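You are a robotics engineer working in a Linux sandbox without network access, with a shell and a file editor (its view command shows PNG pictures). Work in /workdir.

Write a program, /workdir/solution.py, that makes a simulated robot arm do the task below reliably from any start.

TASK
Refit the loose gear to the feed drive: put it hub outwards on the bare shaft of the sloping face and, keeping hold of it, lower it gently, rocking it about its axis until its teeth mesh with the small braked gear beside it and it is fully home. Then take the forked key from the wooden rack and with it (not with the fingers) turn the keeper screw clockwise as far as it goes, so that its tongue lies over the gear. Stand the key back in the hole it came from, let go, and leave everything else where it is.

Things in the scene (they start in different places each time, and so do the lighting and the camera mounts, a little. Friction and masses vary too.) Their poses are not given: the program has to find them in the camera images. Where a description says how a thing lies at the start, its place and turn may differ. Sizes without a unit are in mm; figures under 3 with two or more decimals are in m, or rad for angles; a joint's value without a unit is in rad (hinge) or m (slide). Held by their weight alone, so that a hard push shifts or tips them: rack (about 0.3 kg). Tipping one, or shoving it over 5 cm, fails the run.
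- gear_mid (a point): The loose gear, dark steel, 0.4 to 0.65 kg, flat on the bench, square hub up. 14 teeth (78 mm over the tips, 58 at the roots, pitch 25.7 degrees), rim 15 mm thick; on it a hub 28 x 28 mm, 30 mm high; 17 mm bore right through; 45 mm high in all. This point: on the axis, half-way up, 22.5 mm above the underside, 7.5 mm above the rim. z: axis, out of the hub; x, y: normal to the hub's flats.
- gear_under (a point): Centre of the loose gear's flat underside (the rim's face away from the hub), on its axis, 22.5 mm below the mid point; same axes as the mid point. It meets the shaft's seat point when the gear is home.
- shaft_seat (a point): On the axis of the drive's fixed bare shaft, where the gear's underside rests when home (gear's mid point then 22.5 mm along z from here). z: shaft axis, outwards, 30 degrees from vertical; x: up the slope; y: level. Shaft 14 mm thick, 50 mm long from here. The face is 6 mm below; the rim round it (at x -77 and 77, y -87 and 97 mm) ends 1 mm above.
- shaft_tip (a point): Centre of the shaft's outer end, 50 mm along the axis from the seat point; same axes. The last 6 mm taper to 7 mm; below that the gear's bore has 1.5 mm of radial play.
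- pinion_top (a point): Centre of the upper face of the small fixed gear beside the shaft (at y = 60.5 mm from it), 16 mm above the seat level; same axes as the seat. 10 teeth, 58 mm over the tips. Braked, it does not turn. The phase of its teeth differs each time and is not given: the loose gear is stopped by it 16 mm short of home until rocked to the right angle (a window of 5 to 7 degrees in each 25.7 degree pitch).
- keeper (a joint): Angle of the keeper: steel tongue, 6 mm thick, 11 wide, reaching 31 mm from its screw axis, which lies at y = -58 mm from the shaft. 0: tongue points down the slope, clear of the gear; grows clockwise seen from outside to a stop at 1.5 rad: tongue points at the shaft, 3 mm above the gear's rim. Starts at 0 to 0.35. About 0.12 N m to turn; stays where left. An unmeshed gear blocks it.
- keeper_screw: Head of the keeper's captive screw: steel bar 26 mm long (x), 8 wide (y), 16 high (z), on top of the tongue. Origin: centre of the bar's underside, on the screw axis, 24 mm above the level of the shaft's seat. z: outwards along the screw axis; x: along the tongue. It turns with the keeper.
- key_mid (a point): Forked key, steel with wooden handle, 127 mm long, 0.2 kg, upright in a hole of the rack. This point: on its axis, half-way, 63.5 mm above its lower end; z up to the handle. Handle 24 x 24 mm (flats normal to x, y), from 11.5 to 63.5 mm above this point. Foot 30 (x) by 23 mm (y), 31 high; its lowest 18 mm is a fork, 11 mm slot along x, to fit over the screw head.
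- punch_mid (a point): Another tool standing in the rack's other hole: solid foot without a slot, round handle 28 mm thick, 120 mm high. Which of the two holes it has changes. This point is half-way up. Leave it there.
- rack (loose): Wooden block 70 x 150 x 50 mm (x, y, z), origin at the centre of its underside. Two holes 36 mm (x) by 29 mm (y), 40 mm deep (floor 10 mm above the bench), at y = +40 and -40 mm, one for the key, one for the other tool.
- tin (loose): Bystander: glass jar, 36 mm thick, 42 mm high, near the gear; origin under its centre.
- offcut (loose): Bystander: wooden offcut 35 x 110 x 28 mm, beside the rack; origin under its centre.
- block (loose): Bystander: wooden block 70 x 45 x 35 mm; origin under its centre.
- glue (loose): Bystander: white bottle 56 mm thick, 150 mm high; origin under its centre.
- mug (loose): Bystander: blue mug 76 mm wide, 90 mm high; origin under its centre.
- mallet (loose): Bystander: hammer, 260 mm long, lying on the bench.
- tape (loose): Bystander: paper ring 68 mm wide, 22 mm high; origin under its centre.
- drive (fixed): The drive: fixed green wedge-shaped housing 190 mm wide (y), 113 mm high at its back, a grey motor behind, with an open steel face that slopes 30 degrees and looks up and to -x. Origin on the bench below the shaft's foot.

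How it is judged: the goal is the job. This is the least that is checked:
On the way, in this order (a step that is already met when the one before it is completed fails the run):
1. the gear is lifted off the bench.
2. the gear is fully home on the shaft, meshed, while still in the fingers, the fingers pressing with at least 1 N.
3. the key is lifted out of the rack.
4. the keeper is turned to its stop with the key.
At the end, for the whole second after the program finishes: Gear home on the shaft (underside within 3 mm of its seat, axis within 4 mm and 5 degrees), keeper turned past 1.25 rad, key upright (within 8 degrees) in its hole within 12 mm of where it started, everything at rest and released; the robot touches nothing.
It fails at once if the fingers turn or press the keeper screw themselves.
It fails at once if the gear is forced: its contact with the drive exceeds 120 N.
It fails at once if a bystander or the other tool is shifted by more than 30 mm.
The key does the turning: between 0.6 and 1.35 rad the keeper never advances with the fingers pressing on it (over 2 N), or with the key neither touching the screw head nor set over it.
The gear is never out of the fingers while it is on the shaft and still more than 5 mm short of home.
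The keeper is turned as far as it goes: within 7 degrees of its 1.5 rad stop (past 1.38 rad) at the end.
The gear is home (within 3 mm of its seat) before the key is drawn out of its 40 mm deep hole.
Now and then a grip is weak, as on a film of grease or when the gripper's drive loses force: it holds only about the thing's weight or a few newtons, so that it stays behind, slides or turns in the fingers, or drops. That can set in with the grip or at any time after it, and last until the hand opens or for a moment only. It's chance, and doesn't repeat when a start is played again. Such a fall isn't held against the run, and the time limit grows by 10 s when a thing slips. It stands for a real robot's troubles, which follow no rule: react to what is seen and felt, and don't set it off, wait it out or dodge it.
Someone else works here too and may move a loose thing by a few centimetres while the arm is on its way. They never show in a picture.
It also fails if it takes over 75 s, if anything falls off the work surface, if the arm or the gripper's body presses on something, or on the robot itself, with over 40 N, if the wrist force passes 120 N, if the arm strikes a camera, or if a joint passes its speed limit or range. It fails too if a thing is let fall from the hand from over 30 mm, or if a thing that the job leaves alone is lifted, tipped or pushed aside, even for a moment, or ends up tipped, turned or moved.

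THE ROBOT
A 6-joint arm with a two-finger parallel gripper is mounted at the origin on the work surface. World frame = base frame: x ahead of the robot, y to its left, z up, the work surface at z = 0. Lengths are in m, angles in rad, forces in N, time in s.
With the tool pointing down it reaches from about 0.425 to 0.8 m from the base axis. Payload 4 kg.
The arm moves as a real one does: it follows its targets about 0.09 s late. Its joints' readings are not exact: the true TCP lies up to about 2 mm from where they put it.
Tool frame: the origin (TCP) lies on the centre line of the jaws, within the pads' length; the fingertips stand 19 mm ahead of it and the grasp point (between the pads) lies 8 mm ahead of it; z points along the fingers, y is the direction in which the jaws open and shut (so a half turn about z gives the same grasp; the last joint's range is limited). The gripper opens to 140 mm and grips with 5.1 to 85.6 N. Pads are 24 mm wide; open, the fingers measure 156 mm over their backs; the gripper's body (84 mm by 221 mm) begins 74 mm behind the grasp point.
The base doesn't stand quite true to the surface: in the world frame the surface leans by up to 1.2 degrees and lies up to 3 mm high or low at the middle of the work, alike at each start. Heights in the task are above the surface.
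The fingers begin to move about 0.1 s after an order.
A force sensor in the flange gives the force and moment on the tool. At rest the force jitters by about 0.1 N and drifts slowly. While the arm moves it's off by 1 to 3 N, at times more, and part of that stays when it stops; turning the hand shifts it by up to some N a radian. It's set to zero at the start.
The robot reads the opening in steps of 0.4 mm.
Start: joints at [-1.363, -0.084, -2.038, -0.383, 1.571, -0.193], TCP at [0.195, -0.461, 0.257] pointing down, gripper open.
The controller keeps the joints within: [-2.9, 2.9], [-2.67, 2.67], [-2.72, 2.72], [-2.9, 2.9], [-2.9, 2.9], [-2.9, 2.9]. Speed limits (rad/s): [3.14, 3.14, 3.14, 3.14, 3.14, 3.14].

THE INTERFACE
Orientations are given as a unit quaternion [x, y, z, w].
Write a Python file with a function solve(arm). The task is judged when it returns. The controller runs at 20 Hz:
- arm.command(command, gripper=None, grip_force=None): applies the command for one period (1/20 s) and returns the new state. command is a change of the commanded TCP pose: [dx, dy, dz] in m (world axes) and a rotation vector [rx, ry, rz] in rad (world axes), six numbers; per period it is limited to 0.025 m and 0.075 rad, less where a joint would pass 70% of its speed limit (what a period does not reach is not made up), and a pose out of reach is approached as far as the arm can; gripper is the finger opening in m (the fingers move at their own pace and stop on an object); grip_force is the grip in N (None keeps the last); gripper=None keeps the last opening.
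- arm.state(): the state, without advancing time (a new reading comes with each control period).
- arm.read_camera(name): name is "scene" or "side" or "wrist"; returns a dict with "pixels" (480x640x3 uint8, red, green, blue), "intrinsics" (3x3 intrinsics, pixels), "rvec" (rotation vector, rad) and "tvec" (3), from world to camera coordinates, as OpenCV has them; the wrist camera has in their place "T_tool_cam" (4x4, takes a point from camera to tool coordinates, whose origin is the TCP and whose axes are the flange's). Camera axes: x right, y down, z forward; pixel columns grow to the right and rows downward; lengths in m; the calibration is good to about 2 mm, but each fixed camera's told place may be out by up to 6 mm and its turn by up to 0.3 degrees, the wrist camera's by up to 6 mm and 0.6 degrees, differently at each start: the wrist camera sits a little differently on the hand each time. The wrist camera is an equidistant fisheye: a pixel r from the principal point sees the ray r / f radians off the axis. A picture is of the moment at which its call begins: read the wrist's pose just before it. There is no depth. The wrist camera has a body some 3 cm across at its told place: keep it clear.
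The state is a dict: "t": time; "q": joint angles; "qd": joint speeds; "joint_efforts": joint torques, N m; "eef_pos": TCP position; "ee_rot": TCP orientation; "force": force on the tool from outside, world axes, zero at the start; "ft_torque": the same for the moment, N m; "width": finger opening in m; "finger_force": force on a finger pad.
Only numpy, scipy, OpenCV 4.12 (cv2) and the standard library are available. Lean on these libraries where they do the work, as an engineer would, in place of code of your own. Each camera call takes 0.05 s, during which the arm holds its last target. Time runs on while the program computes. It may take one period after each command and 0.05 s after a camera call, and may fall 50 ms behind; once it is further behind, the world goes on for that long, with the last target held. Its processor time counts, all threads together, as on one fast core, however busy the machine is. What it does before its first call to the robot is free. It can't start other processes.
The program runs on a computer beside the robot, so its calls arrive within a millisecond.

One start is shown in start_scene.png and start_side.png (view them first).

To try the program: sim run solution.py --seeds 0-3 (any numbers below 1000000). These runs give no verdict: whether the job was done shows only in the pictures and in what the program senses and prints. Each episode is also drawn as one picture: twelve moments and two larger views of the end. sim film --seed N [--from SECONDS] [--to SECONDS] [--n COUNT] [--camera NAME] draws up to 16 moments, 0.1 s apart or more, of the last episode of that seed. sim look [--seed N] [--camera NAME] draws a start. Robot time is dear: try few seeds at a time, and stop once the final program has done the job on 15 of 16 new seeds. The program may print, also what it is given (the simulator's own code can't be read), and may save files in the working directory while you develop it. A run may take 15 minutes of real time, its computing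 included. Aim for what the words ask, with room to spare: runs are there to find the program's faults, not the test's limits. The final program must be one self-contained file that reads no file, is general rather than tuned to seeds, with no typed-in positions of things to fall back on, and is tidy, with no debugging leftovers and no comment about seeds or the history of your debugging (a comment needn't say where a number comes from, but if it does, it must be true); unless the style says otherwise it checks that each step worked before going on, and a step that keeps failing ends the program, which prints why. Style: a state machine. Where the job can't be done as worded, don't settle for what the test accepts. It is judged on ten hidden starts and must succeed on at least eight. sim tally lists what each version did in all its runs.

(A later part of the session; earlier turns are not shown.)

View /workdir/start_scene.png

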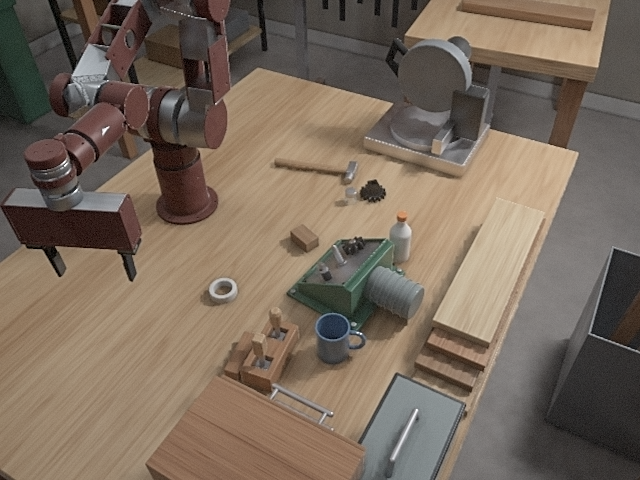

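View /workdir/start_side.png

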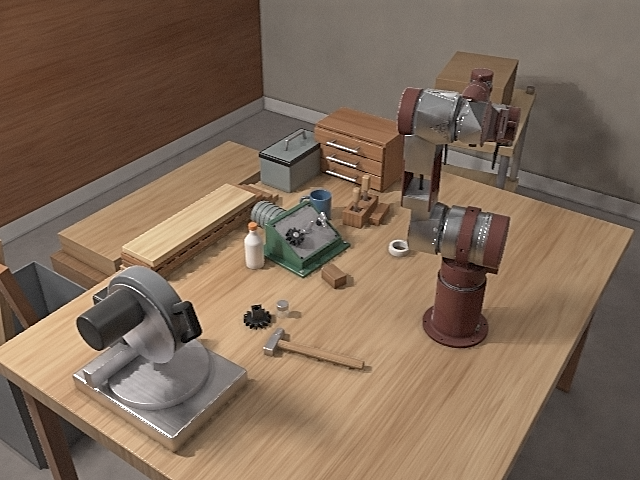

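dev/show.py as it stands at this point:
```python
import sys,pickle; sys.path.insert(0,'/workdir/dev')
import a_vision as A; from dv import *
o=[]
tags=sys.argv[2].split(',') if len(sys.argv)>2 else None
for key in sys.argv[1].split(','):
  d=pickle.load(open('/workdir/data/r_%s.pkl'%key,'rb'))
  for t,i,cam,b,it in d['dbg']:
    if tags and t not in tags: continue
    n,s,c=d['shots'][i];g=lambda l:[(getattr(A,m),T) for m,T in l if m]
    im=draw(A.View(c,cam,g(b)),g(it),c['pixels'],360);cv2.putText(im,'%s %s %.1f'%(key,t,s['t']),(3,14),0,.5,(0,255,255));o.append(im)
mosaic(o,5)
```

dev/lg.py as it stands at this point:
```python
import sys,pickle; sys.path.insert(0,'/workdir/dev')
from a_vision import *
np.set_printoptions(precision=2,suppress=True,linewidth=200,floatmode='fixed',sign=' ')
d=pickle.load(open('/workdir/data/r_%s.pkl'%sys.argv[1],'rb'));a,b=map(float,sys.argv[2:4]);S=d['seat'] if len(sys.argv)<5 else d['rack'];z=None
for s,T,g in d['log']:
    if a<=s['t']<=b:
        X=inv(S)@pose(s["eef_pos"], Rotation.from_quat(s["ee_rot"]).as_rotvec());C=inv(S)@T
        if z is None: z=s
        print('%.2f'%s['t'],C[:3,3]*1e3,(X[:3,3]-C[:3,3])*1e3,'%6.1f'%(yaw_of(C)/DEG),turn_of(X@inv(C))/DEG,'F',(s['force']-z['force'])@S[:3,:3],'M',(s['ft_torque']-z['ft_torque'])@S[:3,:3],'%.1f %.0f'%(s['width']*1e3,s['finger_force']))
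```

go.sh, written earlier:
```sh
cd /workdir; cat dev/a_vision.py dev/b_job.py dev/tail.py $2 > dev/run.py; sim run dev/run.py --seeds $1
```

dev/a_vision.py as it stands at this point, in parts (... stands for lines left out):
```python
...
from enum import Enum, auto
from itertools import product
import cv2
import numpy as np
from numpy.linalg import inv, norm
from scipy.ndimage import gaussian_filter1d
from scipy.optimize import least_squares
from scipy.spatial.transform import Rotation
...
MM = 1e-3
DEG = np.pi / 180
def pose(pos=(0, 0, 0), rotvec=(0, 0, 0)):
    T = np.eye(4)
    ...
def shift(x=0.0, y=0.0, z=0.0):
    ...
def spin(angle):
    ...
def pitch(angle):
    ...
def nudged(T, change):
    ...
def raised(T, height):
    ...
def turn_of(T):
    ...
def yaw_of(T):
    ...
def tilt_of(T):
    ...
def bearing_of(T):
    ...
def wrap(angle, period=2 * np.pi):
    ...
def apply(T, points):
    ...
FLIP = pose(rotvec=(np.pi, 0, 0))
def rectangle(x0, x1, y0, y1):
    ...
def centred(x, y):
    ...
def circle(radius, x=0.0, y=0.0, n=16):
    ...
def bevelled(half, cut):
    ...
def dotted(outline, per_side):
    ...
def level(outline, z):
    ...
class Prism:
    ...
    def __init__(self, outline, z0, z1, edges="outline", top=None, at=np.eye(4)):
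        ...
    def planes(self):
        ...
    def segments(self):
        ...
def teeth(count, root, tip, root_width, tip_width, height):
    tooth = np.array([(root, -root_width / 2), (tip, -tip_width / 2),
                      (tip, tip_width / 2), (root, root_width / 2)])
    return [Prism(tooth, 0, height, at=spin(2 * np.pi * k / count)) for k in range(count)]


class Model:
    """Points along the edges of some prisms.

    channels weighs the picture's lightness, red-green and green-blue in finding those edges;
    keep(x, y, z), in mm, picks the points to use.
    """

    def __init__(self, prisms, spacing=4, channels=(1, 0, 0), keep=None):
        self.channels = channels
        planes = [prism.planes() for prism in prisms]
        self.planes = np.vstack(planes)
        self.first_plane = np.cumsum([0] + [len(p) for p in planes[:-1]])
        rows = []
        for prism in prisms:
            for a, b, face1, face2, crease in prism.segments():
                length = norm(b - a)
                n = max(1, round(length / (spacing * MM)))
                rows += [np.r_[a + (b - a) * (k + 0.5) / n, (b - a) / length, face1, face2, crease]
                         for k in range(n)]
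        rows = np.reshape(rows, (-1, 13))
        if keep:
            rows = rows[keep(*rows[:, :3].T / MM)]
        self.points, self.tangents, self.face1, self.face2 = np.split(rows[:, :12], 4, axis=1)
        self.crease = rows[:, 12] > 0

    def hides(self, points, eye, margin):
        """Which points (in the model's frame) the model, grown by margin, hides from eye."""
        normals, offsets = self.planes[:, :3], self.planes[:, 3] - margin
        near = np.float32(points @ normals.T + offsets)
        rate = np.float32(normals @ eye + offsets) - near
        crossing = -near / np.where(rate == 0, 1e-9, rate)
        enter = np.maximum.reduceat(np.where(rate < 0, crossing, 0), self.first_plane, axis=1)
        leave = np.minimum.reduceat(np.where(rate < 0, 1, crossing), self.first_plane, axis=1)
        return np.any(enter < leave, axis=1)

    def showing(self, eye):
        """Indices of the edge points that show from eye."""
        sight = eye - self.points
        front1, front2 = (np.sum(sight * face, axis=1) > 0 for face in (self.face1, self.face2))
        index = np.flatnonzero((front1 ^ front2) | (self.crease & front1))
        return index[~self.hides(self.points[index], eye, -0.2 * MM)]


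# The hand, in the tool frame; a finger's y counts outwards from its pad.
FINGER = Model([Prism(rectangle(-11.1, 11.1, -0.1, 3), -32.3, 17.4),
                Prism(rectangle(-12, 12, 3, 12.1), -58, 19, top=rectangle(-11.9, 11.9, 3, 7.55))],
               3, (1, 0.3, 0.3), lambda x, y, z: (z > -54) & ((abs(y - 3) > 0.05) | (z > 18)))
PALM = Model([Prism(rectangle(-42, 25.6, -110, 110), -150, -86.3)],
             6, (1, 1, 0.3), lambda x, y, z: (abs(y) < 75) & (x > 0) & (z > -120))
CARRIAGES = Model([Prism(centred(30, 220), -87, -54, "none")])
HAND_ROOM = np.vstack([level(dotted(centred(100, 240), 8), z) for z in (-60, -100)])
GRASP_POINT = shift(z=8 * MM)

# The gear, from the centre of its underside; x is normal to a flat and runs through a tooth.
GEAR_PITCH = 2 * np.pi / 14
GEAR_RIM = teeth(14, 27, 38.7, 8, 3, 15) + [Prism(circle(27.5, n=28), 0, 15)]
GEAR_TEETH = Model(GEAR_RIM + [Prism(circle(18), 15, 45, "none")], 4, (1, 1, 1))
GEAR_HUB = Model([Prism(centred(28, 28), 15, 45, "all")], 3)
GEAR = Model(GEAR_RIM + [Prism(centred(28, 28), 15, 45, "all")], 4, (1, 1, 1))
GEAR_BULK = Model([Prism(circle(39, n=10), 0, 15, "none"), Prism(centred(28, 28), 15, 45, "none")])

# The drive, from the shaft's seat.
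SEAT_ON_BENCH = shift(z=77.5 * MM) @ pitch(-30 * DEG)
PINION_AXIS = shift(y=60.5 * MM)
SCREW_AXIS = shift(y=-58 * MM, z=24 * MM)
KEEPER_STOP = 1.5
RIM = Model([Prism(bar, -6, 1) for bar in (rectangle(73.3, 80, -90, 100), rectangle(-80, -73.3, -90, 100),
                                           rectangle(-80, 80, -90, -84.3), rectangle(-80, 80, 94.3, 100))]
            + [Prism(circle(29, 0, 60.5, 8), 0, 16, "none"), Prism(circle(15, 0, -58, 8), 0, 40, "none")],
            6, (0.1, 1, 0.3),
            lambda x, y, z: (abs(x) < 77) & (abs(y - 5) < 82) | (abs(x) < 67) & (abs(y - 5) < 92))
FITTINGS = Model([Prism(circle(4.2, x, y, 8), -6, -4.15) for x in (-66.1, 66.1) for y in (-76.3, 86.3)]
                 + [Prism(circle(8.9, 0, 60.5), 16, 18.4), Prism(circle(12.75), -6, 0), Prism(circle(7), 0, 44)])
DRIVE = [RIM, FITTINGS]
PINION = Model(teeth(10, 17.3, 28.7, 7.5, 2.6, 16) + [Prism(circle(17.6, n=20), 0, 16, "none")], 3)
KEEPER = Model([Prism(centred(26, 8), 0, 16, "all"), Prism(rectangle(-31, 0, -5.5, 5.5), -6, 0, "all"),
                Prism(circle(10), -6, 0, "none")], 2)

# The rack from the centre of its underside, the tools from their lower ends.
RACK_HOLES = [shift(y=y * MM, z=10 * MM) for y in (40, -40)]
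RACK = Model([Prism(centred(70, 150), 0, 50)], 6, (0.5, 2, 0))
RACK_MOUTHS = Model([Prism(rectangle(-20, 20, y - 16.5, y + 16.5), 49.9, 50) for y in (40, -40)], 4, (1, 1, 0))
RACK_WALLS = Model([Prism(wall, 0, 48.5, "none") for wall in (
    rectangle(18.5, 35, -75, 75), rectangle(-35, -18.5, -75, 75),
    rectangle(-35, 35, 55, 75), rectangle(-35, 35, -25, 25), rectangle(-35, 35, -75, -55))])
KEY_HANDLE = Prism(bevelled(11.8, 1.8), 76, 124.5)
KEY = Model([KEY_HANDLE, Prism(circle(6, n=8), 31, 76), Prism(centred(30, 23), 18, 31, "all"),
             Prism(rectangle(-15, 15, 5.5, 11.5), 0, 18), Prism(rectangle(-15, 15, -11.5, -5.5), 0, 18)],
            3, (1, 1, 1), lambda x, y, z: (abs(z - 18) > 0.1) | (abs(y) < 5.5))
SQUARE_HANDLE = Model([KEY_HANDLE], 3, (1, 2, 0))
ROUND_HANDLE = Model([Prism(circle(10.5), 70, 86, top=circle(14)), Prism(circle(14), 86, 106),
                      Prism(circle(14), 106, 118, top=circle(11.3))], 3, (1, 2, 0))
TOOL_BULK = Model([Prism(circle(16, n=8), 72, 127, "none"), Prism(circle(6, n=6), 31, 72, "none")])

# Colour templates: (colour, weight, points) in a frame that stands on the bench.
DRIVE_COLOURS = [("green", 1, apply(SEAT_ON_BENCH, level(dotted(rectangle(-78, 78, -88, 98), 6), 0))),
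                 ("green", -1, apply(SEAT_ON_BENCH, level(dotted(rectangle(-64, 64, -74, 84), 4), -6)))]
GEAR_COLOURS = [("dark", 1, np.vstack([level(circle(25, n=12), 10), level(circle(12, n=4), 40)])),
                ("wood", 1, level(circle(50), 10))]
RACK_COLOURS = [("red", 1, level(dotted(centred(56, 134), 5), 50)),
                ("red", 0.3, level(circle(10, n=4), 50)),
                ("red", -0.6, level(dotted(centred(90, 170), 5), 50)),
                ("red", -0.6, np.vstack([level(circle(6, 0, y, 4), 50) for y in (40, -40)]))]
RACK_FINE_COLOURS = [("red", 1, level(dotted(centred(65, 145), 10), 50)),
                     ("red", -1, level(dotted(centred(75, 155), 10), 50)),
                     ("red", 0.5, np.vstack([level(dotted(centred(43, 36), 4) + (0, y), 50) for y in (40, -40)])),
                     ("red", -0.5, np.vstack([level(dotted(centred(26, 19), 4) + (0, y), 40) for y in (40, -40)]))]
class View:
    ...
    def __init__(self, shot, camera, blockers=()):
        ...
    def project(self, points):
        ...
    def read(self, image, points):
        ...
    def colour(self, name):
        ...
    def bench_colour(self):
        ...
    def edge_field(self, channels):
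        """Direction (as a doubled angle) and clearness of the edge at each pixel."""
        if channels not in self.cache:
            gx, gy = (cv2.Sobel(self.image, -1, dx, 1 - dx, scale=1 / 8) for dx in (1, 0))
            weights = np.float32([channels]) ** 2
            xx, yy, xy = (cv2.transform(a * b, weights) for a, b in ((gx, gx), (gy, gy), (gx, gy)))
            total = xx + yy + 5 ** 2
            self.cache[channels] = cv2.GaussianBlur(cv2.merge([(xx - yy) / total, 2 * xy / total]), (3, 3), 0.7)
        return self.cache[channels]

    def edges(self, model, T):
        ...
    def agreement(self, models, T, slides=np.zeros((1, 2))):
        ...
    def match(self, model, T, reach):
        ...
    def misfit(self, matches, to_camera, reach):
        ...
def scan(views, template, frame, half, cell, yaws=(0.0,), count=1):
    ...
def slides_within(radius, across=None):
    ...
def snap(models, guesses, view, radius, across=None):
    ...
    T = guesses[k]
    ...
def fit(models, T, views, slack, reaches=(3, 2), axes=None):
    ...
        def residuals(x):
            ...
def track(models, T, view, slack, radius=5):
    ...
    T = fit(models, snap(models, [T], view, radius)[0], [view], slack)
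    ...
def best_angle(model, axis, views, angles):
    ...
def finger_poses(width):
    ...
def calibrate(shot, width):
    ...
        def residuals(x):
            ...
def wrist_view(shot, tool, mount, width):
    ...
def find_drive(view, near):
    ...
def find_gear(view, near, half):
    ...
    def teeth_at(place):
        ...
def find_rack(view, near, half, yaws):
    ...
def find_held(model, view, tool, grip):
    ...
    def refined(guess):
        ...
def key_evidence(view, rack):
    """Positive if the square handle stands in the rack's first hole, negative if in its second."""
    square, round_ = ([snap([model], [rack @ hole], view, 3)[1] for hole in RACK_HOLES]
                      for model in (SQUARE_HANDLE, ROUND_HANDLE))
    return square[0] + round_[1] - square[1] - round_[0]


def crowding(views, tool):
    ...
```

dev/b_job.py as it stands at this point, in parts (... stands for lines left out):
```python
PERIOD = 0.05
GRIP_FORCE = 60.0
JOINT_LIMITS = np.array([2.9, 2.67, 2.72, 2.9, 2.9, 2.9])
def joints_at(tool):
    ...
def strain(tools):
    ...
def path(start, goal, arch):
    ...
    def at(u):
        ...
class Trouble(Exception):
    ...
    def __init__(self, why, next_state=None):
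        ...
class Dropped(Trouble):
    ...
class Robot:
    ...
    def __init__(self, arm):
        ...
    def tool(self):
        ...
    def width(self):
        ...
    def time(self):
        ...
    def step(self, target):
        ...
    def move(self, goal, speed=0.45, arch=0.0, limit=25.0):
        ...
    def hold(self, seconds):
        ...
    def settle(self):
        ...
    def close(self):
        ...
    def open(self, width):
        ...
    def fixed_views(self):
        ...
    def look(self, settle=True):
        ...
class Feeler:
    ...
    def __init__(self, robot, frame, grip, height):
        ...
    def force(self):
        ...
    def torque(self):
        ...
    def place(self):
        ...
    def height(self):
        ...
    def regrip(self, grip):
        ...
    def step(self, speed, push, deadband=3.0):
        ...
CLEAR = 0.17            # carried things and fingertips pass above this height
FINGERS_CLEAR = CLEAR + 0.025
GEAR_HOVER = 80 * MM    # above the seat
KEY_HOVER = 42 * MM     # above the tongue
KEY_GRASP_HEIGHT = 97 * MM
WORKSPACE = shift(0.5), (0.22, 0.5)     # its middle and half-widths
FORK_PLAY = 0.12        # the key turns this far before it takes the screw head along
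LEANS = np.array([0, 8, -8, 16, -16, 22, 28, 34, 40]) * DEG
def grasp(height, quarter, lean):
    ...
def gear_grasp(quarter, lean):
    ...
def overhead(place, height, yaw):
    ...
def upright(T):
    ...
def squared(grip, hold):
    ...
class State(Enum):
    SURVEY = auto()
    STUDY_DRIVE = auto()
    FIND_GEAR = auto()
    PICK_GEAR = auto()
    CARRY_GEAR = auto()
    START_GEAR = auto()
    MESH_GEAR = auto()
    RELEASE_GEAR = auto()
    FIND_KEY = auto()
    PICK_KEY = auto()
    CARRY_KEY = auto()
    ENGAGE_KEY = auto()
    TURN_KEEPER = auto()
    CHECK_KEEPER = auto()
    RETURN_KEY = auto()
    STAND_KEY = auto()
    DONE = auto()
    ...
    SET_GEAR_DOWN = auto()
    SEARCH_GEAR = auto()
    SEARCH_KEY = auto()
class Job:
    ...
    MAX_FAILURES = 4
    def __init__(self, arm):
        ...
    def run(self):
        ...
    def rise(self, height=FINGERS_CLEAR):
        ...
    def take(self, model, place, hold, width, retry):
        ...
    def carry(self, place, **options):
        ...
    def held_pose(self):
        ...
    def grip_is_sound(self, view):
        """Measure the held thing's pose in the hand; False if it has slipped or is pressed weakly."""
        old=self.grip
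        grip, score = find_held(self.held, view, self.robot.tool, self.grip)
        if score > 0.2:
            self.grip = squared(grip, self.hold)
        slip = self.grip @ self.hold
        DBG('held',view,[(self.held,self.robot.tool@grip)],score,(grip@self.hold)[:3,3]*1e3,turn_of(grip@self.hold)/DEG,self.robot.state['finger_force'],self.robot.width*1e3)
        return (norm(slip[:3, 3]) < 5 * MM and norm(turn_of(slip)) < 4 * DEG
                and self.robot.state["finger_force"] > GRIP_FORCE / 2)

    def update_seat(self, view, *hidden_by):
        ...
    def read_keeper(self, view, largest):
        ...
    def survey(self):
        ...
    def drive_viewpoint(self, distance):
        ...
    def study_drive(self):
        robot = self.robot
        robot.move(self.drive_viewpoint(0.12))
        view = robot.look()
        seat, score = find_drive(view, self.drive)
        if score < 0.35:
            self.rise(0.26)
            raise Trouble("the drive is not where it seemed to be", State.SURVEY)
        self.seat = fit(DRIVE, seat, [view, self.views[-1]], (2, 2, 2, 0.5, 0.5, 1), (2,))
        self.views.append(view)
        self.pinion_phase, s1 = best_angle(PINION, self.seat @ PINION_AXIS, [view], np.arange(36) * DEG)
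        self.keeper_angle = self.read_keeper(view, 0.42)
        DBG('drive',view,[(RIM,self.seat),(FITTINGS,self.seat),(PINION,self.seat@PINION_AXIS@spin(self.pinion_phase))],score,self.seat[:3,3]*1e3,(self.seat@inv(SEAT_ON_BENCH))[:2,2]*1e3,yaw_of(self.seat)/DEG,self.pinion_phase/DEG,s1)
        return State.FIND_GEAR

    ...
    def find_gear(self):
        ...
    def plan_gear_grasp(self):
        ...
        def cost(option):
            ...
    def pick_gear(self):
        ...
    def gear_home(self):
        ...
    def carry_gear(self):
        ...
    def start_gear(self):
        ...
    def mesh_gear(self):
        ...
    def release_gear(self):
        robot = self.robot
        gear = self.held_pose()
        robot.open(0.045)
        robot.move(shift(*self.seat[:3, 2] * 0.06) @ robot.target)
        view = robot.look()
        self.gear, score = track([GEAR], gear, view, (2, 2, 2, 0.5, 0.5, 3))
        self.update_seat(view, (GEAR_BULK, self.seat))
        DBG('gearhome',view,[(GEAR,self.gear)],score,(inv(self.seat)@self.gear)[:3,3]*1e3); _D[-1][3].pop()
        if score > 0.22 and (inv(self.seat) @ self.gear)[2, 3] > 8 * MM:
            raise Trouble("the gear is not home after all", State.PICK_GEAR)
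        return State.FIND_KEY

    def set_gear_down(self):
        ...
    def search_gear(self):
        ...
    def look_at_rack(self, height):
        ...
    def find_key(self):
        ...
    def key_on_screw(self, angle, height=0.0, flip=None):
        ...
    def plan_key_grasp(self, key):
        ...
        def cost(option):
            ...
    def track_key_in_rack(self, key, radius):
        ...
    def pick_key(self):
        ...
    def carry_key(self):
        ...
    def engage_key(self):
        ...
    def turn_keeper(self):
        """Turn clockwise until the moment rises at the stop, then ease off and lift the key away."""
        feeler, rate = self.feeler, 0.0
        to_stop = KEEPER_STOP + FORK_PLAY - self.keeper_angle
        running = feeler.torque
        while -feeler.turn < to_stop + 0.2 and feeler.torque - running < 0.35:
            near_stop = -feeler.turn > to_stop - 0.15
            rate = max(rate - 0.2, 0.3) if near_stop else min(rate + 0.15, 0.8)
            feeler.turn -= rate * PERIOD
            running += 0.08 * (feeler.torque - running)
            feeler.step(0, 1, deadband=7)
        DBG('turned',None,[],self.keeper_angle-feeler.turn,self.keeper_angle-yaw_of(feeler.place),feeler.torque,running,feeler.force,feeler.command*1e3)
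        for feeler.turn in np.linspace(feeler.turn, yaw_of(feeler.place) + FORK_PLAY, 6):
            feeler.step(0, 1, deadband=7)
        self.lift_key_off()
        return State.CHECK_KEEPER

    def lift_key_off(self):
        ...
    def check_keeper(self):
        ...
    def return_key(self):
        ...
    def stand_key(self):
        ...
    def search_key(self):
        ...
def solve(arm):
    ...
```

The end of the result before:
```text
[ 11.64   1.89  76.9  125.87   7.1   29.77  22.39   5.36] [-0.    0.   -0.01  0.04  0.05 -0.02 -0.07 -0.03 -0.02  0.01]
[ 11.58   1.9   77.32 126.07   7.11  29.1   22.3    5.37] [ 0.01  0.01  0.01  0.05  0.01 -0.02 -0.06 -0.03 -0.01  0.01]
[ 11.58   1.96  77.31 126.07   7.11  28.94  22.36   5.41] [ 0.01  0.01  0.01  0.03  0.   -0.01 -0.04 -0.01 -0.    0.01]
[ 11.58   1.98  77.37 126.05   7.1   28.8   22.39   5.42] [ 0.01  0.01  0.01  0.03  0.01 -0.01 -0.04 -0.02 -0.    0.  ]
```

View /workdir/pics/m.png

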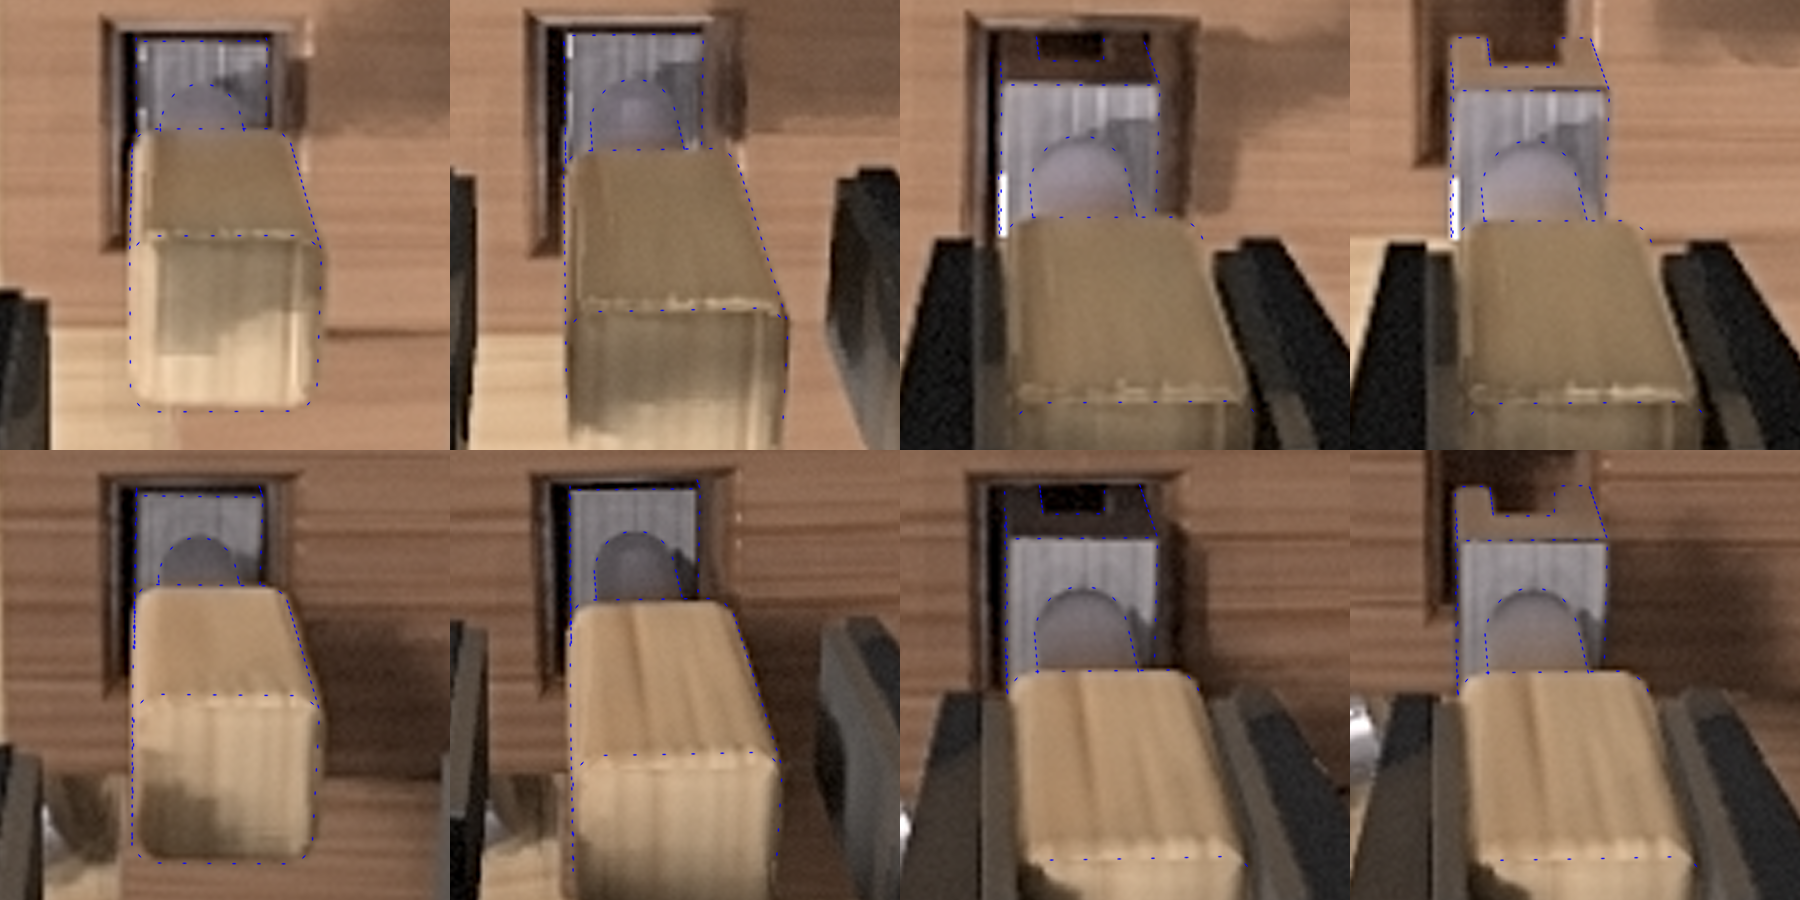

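```bash
cd /workdir; python3 - <<'E'
s=open('dev/a_vision.py').read()
a=s.index("KEY_HANDLE = ");b=s.index("ROUND_HANDLE")
s=s[:a]+'''KEY = Model([Prism(bevelled(11.6, 2), 77.3, 126, "all"), Prism(circle(7.1, n=12), 31, 77.3),
             Prism(centred(29, 22.4), 18, 31, "all"),
             Prism(rectangle(-14.5, 14.5, 5.4, 11.2), 0, 18), Prism(rectangle(-14.5, 14.5, -11.2, -5.4), 0, 18)],
            3, (1, 1, 1), lambda x, y, z: (abs(z - 18) > 0.1) | (abs(y) < 5))
SQUARE_HANDLE = Model([Prism(bevelled(11.6, 2), 77.3, 125.5)], 3, (1, 2, 0))
'''+s[b:]
s=s.replace("KEEPER_STOP = 1.5\n","KEEPER_STOP = np.pi / 2     # the tongue's angle from down the slope when it points at the shaft\n")
s=s.replace("total = xx + yy + 5 ** 2","total = xx + yy + (2 + cv2.blur(self.image[..., 0], (5, 5)) / 50) ** 2")
s=s.replace("            gx, gy = (cv2.Sobel(self.image, -1, dx, 1 - dx, scale=1 / 8) for dx in (1, 0))\n            weights = np.float32([channels]) ** 2\n            xx, yy, xy = (cv2.transform(a * b, weights) for a, b in ((gx, gx), (gy, gy), (gx, gy)))\n",
"            gx, gy = (cv2.Sobel(self.image, -1, dx, 1 - dx, scale=1 / 8) for dx in (1, 0))\n            weights = np.float32([channels]) ** 2\n            xx, yy, xy = (cv2.transform(a * b, weights) for a, b in ((gx, gx), (gy, gy), (gx, gy)))\n")
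open('dev/a_vision.py','w').write(s)
s=open('dev/b_job.py').read()
s=s.replace('''        old=self.grip
        grip, score = find_held(self.held, view, self.robot.tool, self.grip)
        if score > 0.2:
            self.grip = squared(grip, self.hold)
        slip = self.grip @ self.hold
''','''        grip, score = find_held(self.held, view, self.robot.tool, self.grip)
        change = grip @ inv(self.grip)
        # Small changes are the picture's noise, which must not add up from one look to the next.
        if score > 0.2 and (norm(change[:3, 3]) > 2 * MM or norm(turn_of(change)) > 1.2 * DEG):
            self.grip = squared(grip, self.hold)
        slip = self.grip @ self.hold
''')
s=s.replace("self.read_keeper(view, 0.42)","self.read_keeper(view, 0.5)")
s=s.replace('''        self.gear, score = track([GEAR], gear, view, (2, 2, 2, 0.5, 0.5, 3))
''','''        gear, _ = snap([GEAR], [gear @ spin(a * DEG) for a in range(-8, 9, 2)], view, 4)
        self.gear, score = track([GEAR], gear, view, (2, 2, 2, 0.5, 0.5, 3), 1)
''')
s=s.replace("feeler.torque - running < 0.35","feeler.torque - running < 0.28").replace("to_stop - 0.15","to_stop - 0.13")
open('dev/b_job.py','w').write(s)
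E
time bash dev/go.sh 6-9
```

```text
seed 6: ran (47.77 s, 1.92 s of it while the program computed)
  peaks (forces smoothed over 0.04 s; joint_speed as a share of its limit): {'wrist_N': 8.72, 'joint_speed': 0.52}
  printed:
      0.0 s  SURVEY
      3.7 s  STUDY_DRIVE
            # keeper 0.075 0.507
            # drive 0.763 [592.95 -13.16  78.93] [-4.17 -1.38] -6.108 16.0 0.42
      6.0 s  FIND_GEAR
            # gear 0.465 [482.45 367.77  -1.48] [2.45 2.77]
      8.5 s  PICK_GEAR
            # plan (0, 0.0) 0.604 [0.02, 0.08, 0.02, 0.08]
            # gear 0.503 [481.18 368.48  -2.1 ]
            # gear 0.481 [481.03 368.79  -1.21]
            # closed 0.028 59.983
            # held 0.505 [-0.5  -0.05  0.42] [0.03 0.73 0.07] 59.972 27.588
     12.9 s  CARRY_GEAR
            # held 0.537 [-0.45 -0.01  0.75] [-0.05  0.11  0.03] 59.972 27.588
            # seat 0.754 [-0.09  0.46  0.22] [-0.   -0.05  0.01]
     16.8 s  START_GEAR
     18.4 s  MESH_GEAR
            # home [ 0.72  0.18 -0.3 ] [ 0.   0.  -0.6] [-2.38 -0.48 10.18] 1.668 2.0
            # held 0.547 [-0.47 -0.08  0.29] [-0.    0.5   0.03] 59.969 27.588
     21.2 s  RELEASE_GEAR
            # seat 0.78 [ 0.02  0.1  -0.03] [-0.01 -0.05  0.02]
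            # gearhome 0.569 [-1.21 -0.13 -0.86]
     22.3 s  FIND_KEY
            # rack 0.657 [ 451.86 -318.9    -0.27] 5.958 0.009
            # evidence -0.323
     24.6 s  PICK_KEY
            # plan (0, -0.2792526803190927, 0) 1.567 [0.16, 0.11, 0.16, 0.11]
            # key 0.637 [ 1.33  3.19 -0.5 ] [ 0.11  0.16 -0.31]
            # key 0.546 [ 1.85  3.27 -0.61] [0.12 0.18 0.52]
            # closed 0.024 59.984
            # held 0.556 [-0.11 -0.47  1.54] [-0.05  0.16 -0.01] 59.983 23.595
     27.9 s  CARRY_KEY
            # held 0.647 [-0.3  -0.52  2.37] [ 0.04 -0.06  0.01] 59.984 23.595
            # seat 0.763 [ 0.34  0.17 -0.11] [ 0.01  0.01 -0.07]
     31.8 s  ENGAGE_KEY
            # engaged [ 0.6  -0.14  1.02] [0.   0.   0.19] [-1.22 -0.25  9.53] 0.0
            # held 0.605 [-0.48 -0.47  2.42] [ 0.01 -0.18  0.01] 59.981 23.595
     33.8 s  TURN_KEEPER
            # turned 1.743 1.718 0.66 0.22 [ 8.95 -0.96 -1.15] [1.15 0.   3.02]
     37.4 s  CHECK_KEEPER
            # held 0.652 [-0.22 -0.52  1.68] [ 0.02 -0.07  0.01] 59.985 23.595
            # held 0.622 [-0.08 -0.53  1.95] [-0.03 -0.11  0.01] 59.984 23.595
            # seat 0.739 [-0.32 -0.84 -0.12] [-0.01 -0.02  0.06]
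            # keeper 1.575 0.507
     39.9 s  RETURN_KEY
            # held 0.563 [-0.29 -0.47  2.08] [-0.06  0.05 -0.  ] 59.985 23.595
            # rack 0.669 [ 0.63  2.88 -0.  ] 0.013
            # held 0.574 [-0.15 -0.45  1.8 ] [-0.06  0.25 -0.01] 59.984 23.595
     43.0 s  STAND_KEY
            # stood [ 1.2  -1.67 -0.65] [ 0.    0.   -1.91] [-1.61  1.24 11.18]
            # held 0.598 [-0.15 -0.46  1.39] [-0.04 -0.1  -0.01] 59.993 23.595
            # key 0.629 [ 0.96 -1.19  0.07] [-0.02 -0.15 -0.62]
     46.4 s  done
    rec 3720
seed 7: ran (42.53 s, 1.88 s of it while the program computed)
  peaks (forces smoothed over 0.04 s; joint_speed as a share of its limit): {'wrist_N': 9.14, 'joint_speed': 0.51}
  printed:
      0.0 s  SURVEY
      3.3 s  STUDY_DRIVE
            # keeper 0.275 0.403
            # drive 0.675 [553.62 -34.7   78.05] [-16.04   2.34] 13.371 16.0 0.298
      5.0 s  FIND_GEAR
            # gear 0.448 [ 447.73 -319.34   -0.86] [-2.27 -9.34]
      7.2 s  PICK_GEAR
            # plan (3, 0.0) 0.013 [0.03, 0.0, 0.03, 0.0]
            # gear 0.469 [ 448.4  -318.54   -2.61]
            # gear 0.531 [ 448.36 -318.08   -3.24]
            # closed 0.028 59.998
            # held 0.488 [-1.2  -0.09  2.23] [-0.   -0.02  0.03] 59.997 27.588
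     10.6 s  CARRY_GEAR
            # held 0.467 [-1.05 -0.16  1.48] [0.08 0.23 0.05] 59.997 27.588
            # seat 0.686 [-0.22  0.37  0.05] [ 0.02  0.01 -0.1 ]
     13.6 s  START_GEAR
     15.3 s  MESH_GEAR
            # home [-0.37 -0.48 -0.84] [ 0.    0.   -0.74] [0.98 1.73 8.97] 1.157 2.0
            # held 0.383 [-1.48 -0.1   2.47] [ 0.04 -0.08  0.02] 59.996 27.588
     18.0 s  RELEASE_GEAR
            # seat 0.723 [0.06 0.08 0.22] [ 0.01  0.02 -0.02]
            # gearhome 0.347 [-1.61 -0.33 -1.74]
     19.1 s  FIND_KEY
            # rack 0.621 [500.72 202.11  -0.77] -13.319 0.005
            # evidence -0.542
     21.4 s  PICK_KEY
            # plan (0, 0.0, 0) 0.162 [0.0, 0.02, 0.0, 0.02]
            # key 0.653 [-0.22 -0.2  -0.3 ] [-0.23 -0.25  0.54]
            # key 0.702 [-0.32  0.02 -0.7 ] [-0.36 -0.33  1.03]
            # closed 0.024 59.822
            # held 0.575 [-0.64 -0.09  1.01] [ 0.06  0.34 -0.  ] 59.822 23.595
     24.6 s  CARRY_KEY
            # held 0.549 [-1.06 -0.13  0.38] [ 0.03  0.57 -0.02] 59.819 23.595
            # seat 0.694 [-0.03  0.15 -1.08] [-0.01 -0.    0.02]
     26.8 s  ENGAGE_KEY
            # engaged [ 1.66 -0.28  0.31] [ 0.    0.   -0.68] [-1.34  0.88  9.67] 0.0
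            # held 0.506 [-1.24 -0.17  0.76] [0.03 0.65 0.  ] 59.814 23.595
     29.0 s  TURN_KEEPER
            # turned 1.743 1.717 0.499 0.111 [ 1.02 -2.84  2.26] [0.   0.   2.31]
     32.4 s  CHECK_KEEPER
            # held 0.542 [-1.06  0.06  1.65] [-0.09  0.15  0.04] 59.823 23.595
            # held 0.57 [-1.07 -0.06  0.33] [0.03 0.65 0.  ] 59.82 23.595
            # seat 0.697 [-0.07 -0.5   0.4 ] [-0.01  0.    0.07]
            # keeper 1.575 0.551
     34.8 s  RETURN_KEY
            # held 0.509 [-1.    0.01  1.81] [-0.03  0.34 -0.01] 59.822 23.595
            # rack 0.571 [ 0.78 -0.56 -0.15] -0.178
            # held 0.627 [-0.86 -0.1   1.19] [ 0.03  0.41 -0.03] 59.822 23.595
     37.6 s  STAND_KEY
            # stood [ 1.6   0.72 -0.56] [-0.05  0.   -0.87] [0.02 0.28 5.45]
            # held 0.64 [-1.27 -0.06  1.91] [-0.    0.14 -0.01] 59.821 23.595
            # key 0.646 [ 0.68  0.1  -0.41] [-0.21 -0.27  0.58]
     41.2 s  done
    rec 4430
seed 8: ran (30.61 s, 2.21 s of it while the program computed)
  peaks (forces smoothed over 0.04 s; joint_speed as a share of its limit): {'wrist_N': 2.05, 'joint_speed': 0.45}
  printed:
      0.0 s  SURVEY
      4.0 s  STUDY_DRIVE
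            # keeper 0.2 0.388
            # drive 0.612 [480.89  57.52  78.09] [2.09 5.46] 12.295 10.0 0.394
      5.1 s  FIND_GEAR
            # gear 0.454 [429.95 297.66  -0.55] [4.95 2.66]
      6.8 s  PICK_GEAR
            # plan (2, 0.2792526803190927) 0.887 [0.0, 0.11, 0.0, 0.11]
            # gear 0.449 [429.12 297.37  -2.58]
            # gear 0.013 [428.65 292.88  -4.24]
             the gear has been moved
     10.4 s  FIND_GEAR
            # gear 0.451 [429.83 297.65  -2.13] [0.71 0.29]
     13.2 s  PICK_GEAR
            # plan (2, 0.2792526803190927) 0.886 [0.0, 0.11, 0.0, 0.11]
            # gear 0.452 [428.92 297.64  -3.02]
            # gear 0.013 [428.18 292.87  -4.66]
             the gear has been moved
     16.6 s  FIND_GEAR
            # gear 0.448 [429.88 297.6   -1.4 ] [ 0.97 -0.04]
     19.4 s  PICK_GEAR
            # plan (2, 0.2792526803190927) 0.886 [0.0, 0.09, 0.0, 0.09]
            # gear 0.462 [428.92 297.54  -2.8 ]
            # gear 0.003 [431.02 297.84  -3.89]
             the gear has been moved
     22.9 s  FIND_GEAR
            # gear 0.454 [429.88 297.7   -2.44] [0.96 0.16]
     25.6 s  PICK_GEAR
            # plan (2, 0.2792526803190927) 0.887 [0.0, 0.11, 0.0, 0.11]
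            # gear 0.426 [428.96 297.53  -2.79]
            # gear 0.013 [427.54 293.26  -3.72]
             the gear has been moved
    Giving up: PICK_GEAR keeps failing: the gear has been moved
    rec 3608
seed 9: ran (43.1 s, 1.9 s of it while the program computed)
  peaks (forces smoothed over 0.04 s; joint_speed as a share of its limit): {'wrist_N': 7.74, 'joint_speed': 0.53}
  printed:
      0.0 s  SURVEY
      3.6 s  STUDY_DRIVE
            # keeper 0.225 0.407
            # drive 0.62 [616.35 -18.17  78.59] [ 2.06 -0.68] 11.502 22.0 0.292
      5.4 s  FIND_GEAR
            # gear 0.402 [444.81 353.07  -2.64] [4.81 3.07]
      7.6 s  PICK_GEAR
            # plan (3, 0.0) 0.288 [0.0, 0.02, 0.0, 0.02]
            # gear 0.393 [444.14 354.15  -2.36]
            # gear 0.417 [443.95 354.23  -2.62]
            # closed 0.028 59.952
            # held 0.392 [-0.83  0.05  1.18] [-0.02  0.11  0.02] 59.937 27.588
     10.9 s  CARRY_GEAR
            # held 0.422 [-0.41 -0.01  0.18] [ 0.02 -0.08  0.04] 59.936 27.588
            # seat 0.705 [-0.06  0.7   0.14] [-0.01 -0.04 -0.04]
     13.5 s  START_GEAR
     15.1 s  MESH_GEAR
            # home [-0.45 -1.18 -1.18] [ 0.    0.   -1.72] [ 0.83  1.36 10.24] 0.623 2.0
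            # held 0.269 [-0.5   0.22  0.19] [-0.08  0.17 -0.  ] 59.926 27.588
     17.8 s  RELEASE_GEAR
            # seat 0.725 [ 0.05  0.08 -0.22] [-0.   -0.08 -0.  ]
            # gearhome 0.301 [-0.98 -0.04  0.49]
     19.1 s  FIND_KEY
            # rack 0.556 [ 450.12 -252.63   -0.4 ] -10.464 0.015
            # evidence -0.43
     21.2 s  PICK_KEY
            # plan (0, 0.0, 0) 0.268 [0.0, 0.09, 0.0, 0.09]
            # key 0.626 [ 1.29  0.27 -0.92] [-0.25  0.27  0.49]
            # key 0.606 [ 1.56  0.16 -0.52] [-0.32 -0.02  0.49]
            # closed 0.024 59.953
            # held 0.622 [-0.55 -0.57 -0.32] [-0.07  0.69 -0.03] 59.952 23.595
     24.2 s  CARRY_KEY
            # held 0.561 [-0.03 -0.24  0.77] [ 0.05  0.26 -0.02] 59.952 23.595
            # seat 0.673 [ 0.09 -0.21 -0.35] [ 0.01 -0.02 -0.06]
     26.9 s  ENGAGE_KEY
            # engaged [ 1.4  -0.32  1.51] [0.   0.   0.86] [-2.18  0.16  9.38] 0.0
            # held 0.615 [-0.55 -0.57 -0.43] [-0.09  0.6  -0.  ] 59.949 23.595
     28.9 s  TURN_KEEPER
            # turned 1.748 1.722 0.607 0.184 [-1.49 -4.97  1.08] [0.   0.   3.51]
     32.4 s  CHECK_KEEPER
            # held 0.588 [-1.34  0.03  1.25] [-0.02  0.77 -0.01] 59.953 23.595
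            # held 0.492 [ 0.03 -0.16  0.7 ] [0.09 0.18 0.05] 59.952 23.595
            # seat 0.669 [-0.38 -0.32 -0.01] [-0.   -0.01  0.07]
            # keeper 1.6 0.488
     34.8 s  RETURN_KEY
            # held 0.564 [-1.03 -0.2   0.68] [0.02 0.71 0.02] 59.953 23.595
            # rack 0.599 [ 0.81  0.13 -0.42] 0.203
            # held 0.616 [-0.65 -0.57 -0.15] [-0.09  0.66 -0.03] 59.953 23.595
     38.1 s  STAND_KEY
            # stood [ 1.71 -0.89 -0.17] [ 0.    0.   -1.89] [-1.45  0.62  9.3 ]
            # held 0.591 [-0.78 -0.51  0.  ] [-0.12  0.55 -0.01] 59.957 23.595
            # key 0.573 [ 1.17 -0.97 -0.25] [-0.37  0.05  0.44]
     41.8 s  done
    rec 3478
seed 6 drawn, picture: /workdir/pics/film_20_6.png
seed 7 drawn, picture: /workdir/pics/film_20_7.png
seed 8 drawn, picture: /workdir/pics/film_20_8.png
seed 9 drawn, picture: /workdir/pics/film_20_9.png
4 run

real	2m16.198s
user	0m0.054s
sys	0m0.008s
```

```bash
cd /workdir; python3 dev/show.py 3608,3720 gear,rack; python3 dev/lg.py 3608 8.5 10.5 | cut -c1-150 | awk 'NR%3==0'
```

View /workdir/pics/m.png

```text
8.62 [  49.67  242.46   85.10] [-0.19 -0.92 -0.16]  -68.2 [ 0.15 -0.01  0.82] F [ 1.24 -0.17  0.90] M [-0.03  0.01  0.00] 50.1 0
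8.77 [  50.37  243.13   84.20] [ 0.01 -0.61 -0.42]  -70.1 [-0.03  0.04  0.28] F [ 0.24  0.31  0.14] M [-0.04  0.05  0.04] 50.1 0
8.92 [  43.92  243.19   72.94] [ 4.88  0.07  3.96]  -70.1 [-0.01 -0.38  0.04] F [ 2.68  0.59  0.95] M [ 0.00  0.04 -0.00] 50.1 0
9.07 [  29.26  243.34   47.35] [ 4.42 -0.09  5.15]  -70.1 [-0.04 -0.15  0.04] F [ 1.70 -0.41  1.15] M [-0.02  0.04  0.01] 50.1 0
9.22 [  13.43  243.49   19.72] [ 2.86 -0.23  4.16]  -70.1 [-0.06  0.05  0.05] F [-0.42  0.09 -1.22] M [-0.04  0.03  0.03] 50.1 0
9.37 [   3.46  243.59    2.32] [-0.33 -0.40  1.00]  -70.1 [-0.08  0.30  0.06] F [ 0.74  0.27 -0.67] M [-0.05  0.00  0.04] 50.1 0
9.52 [   2.66  243.60    0.92] [ 0.02 -0.02 -0.55]  -70.1 [-0.03  0.07  0.04] F [ 0.18  1.32  0.41] M [-0.02 -0.00  0.01] 50.1 0
9.72 [   2.66  243.60    0.92] [ 1.31 -0.05  0.23]  -70.1 [-0.02 -0.11  0.02] F [ 0.54 -0.17  0.49] M [-0.04  0.02  0.03] 50.1 0
9.87 [ -1.31 243.67  -5.64] [ 4.39  0.09  2.84]  -70.0 [ 0.05 -0.36 -0.05] F [ 1.19 -0.17  1.49] M [-0.03  0.02  0.01] 50.1 0
10.02 [ -9.70 243.81 -19.50] [ 2.53 -0.31  2.71]  -70.0 [ 0.02 -0.05 -0.06] F [ 0.41 -0.06  0.41] M [-0.02  0.05  0.03] 50.1 0
10.17 [-17.20 243.93 -31.90] [ 1.09 -0.47  1.52]  -69.9 [-0.01  0.09 -0.06] F [ 0.09  0.47  0.06] M [-0.04  0.02  0.03] 50.1 0
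10.32 [-19.10 243.97 -35.03] [-0.56 -0.38 -0.39]  -69.9 [-0.03  0.14 -0.02] F [ 0.34 -0.10 -0.75] M [-0.04  0.04  0.03] 50.1 0
```

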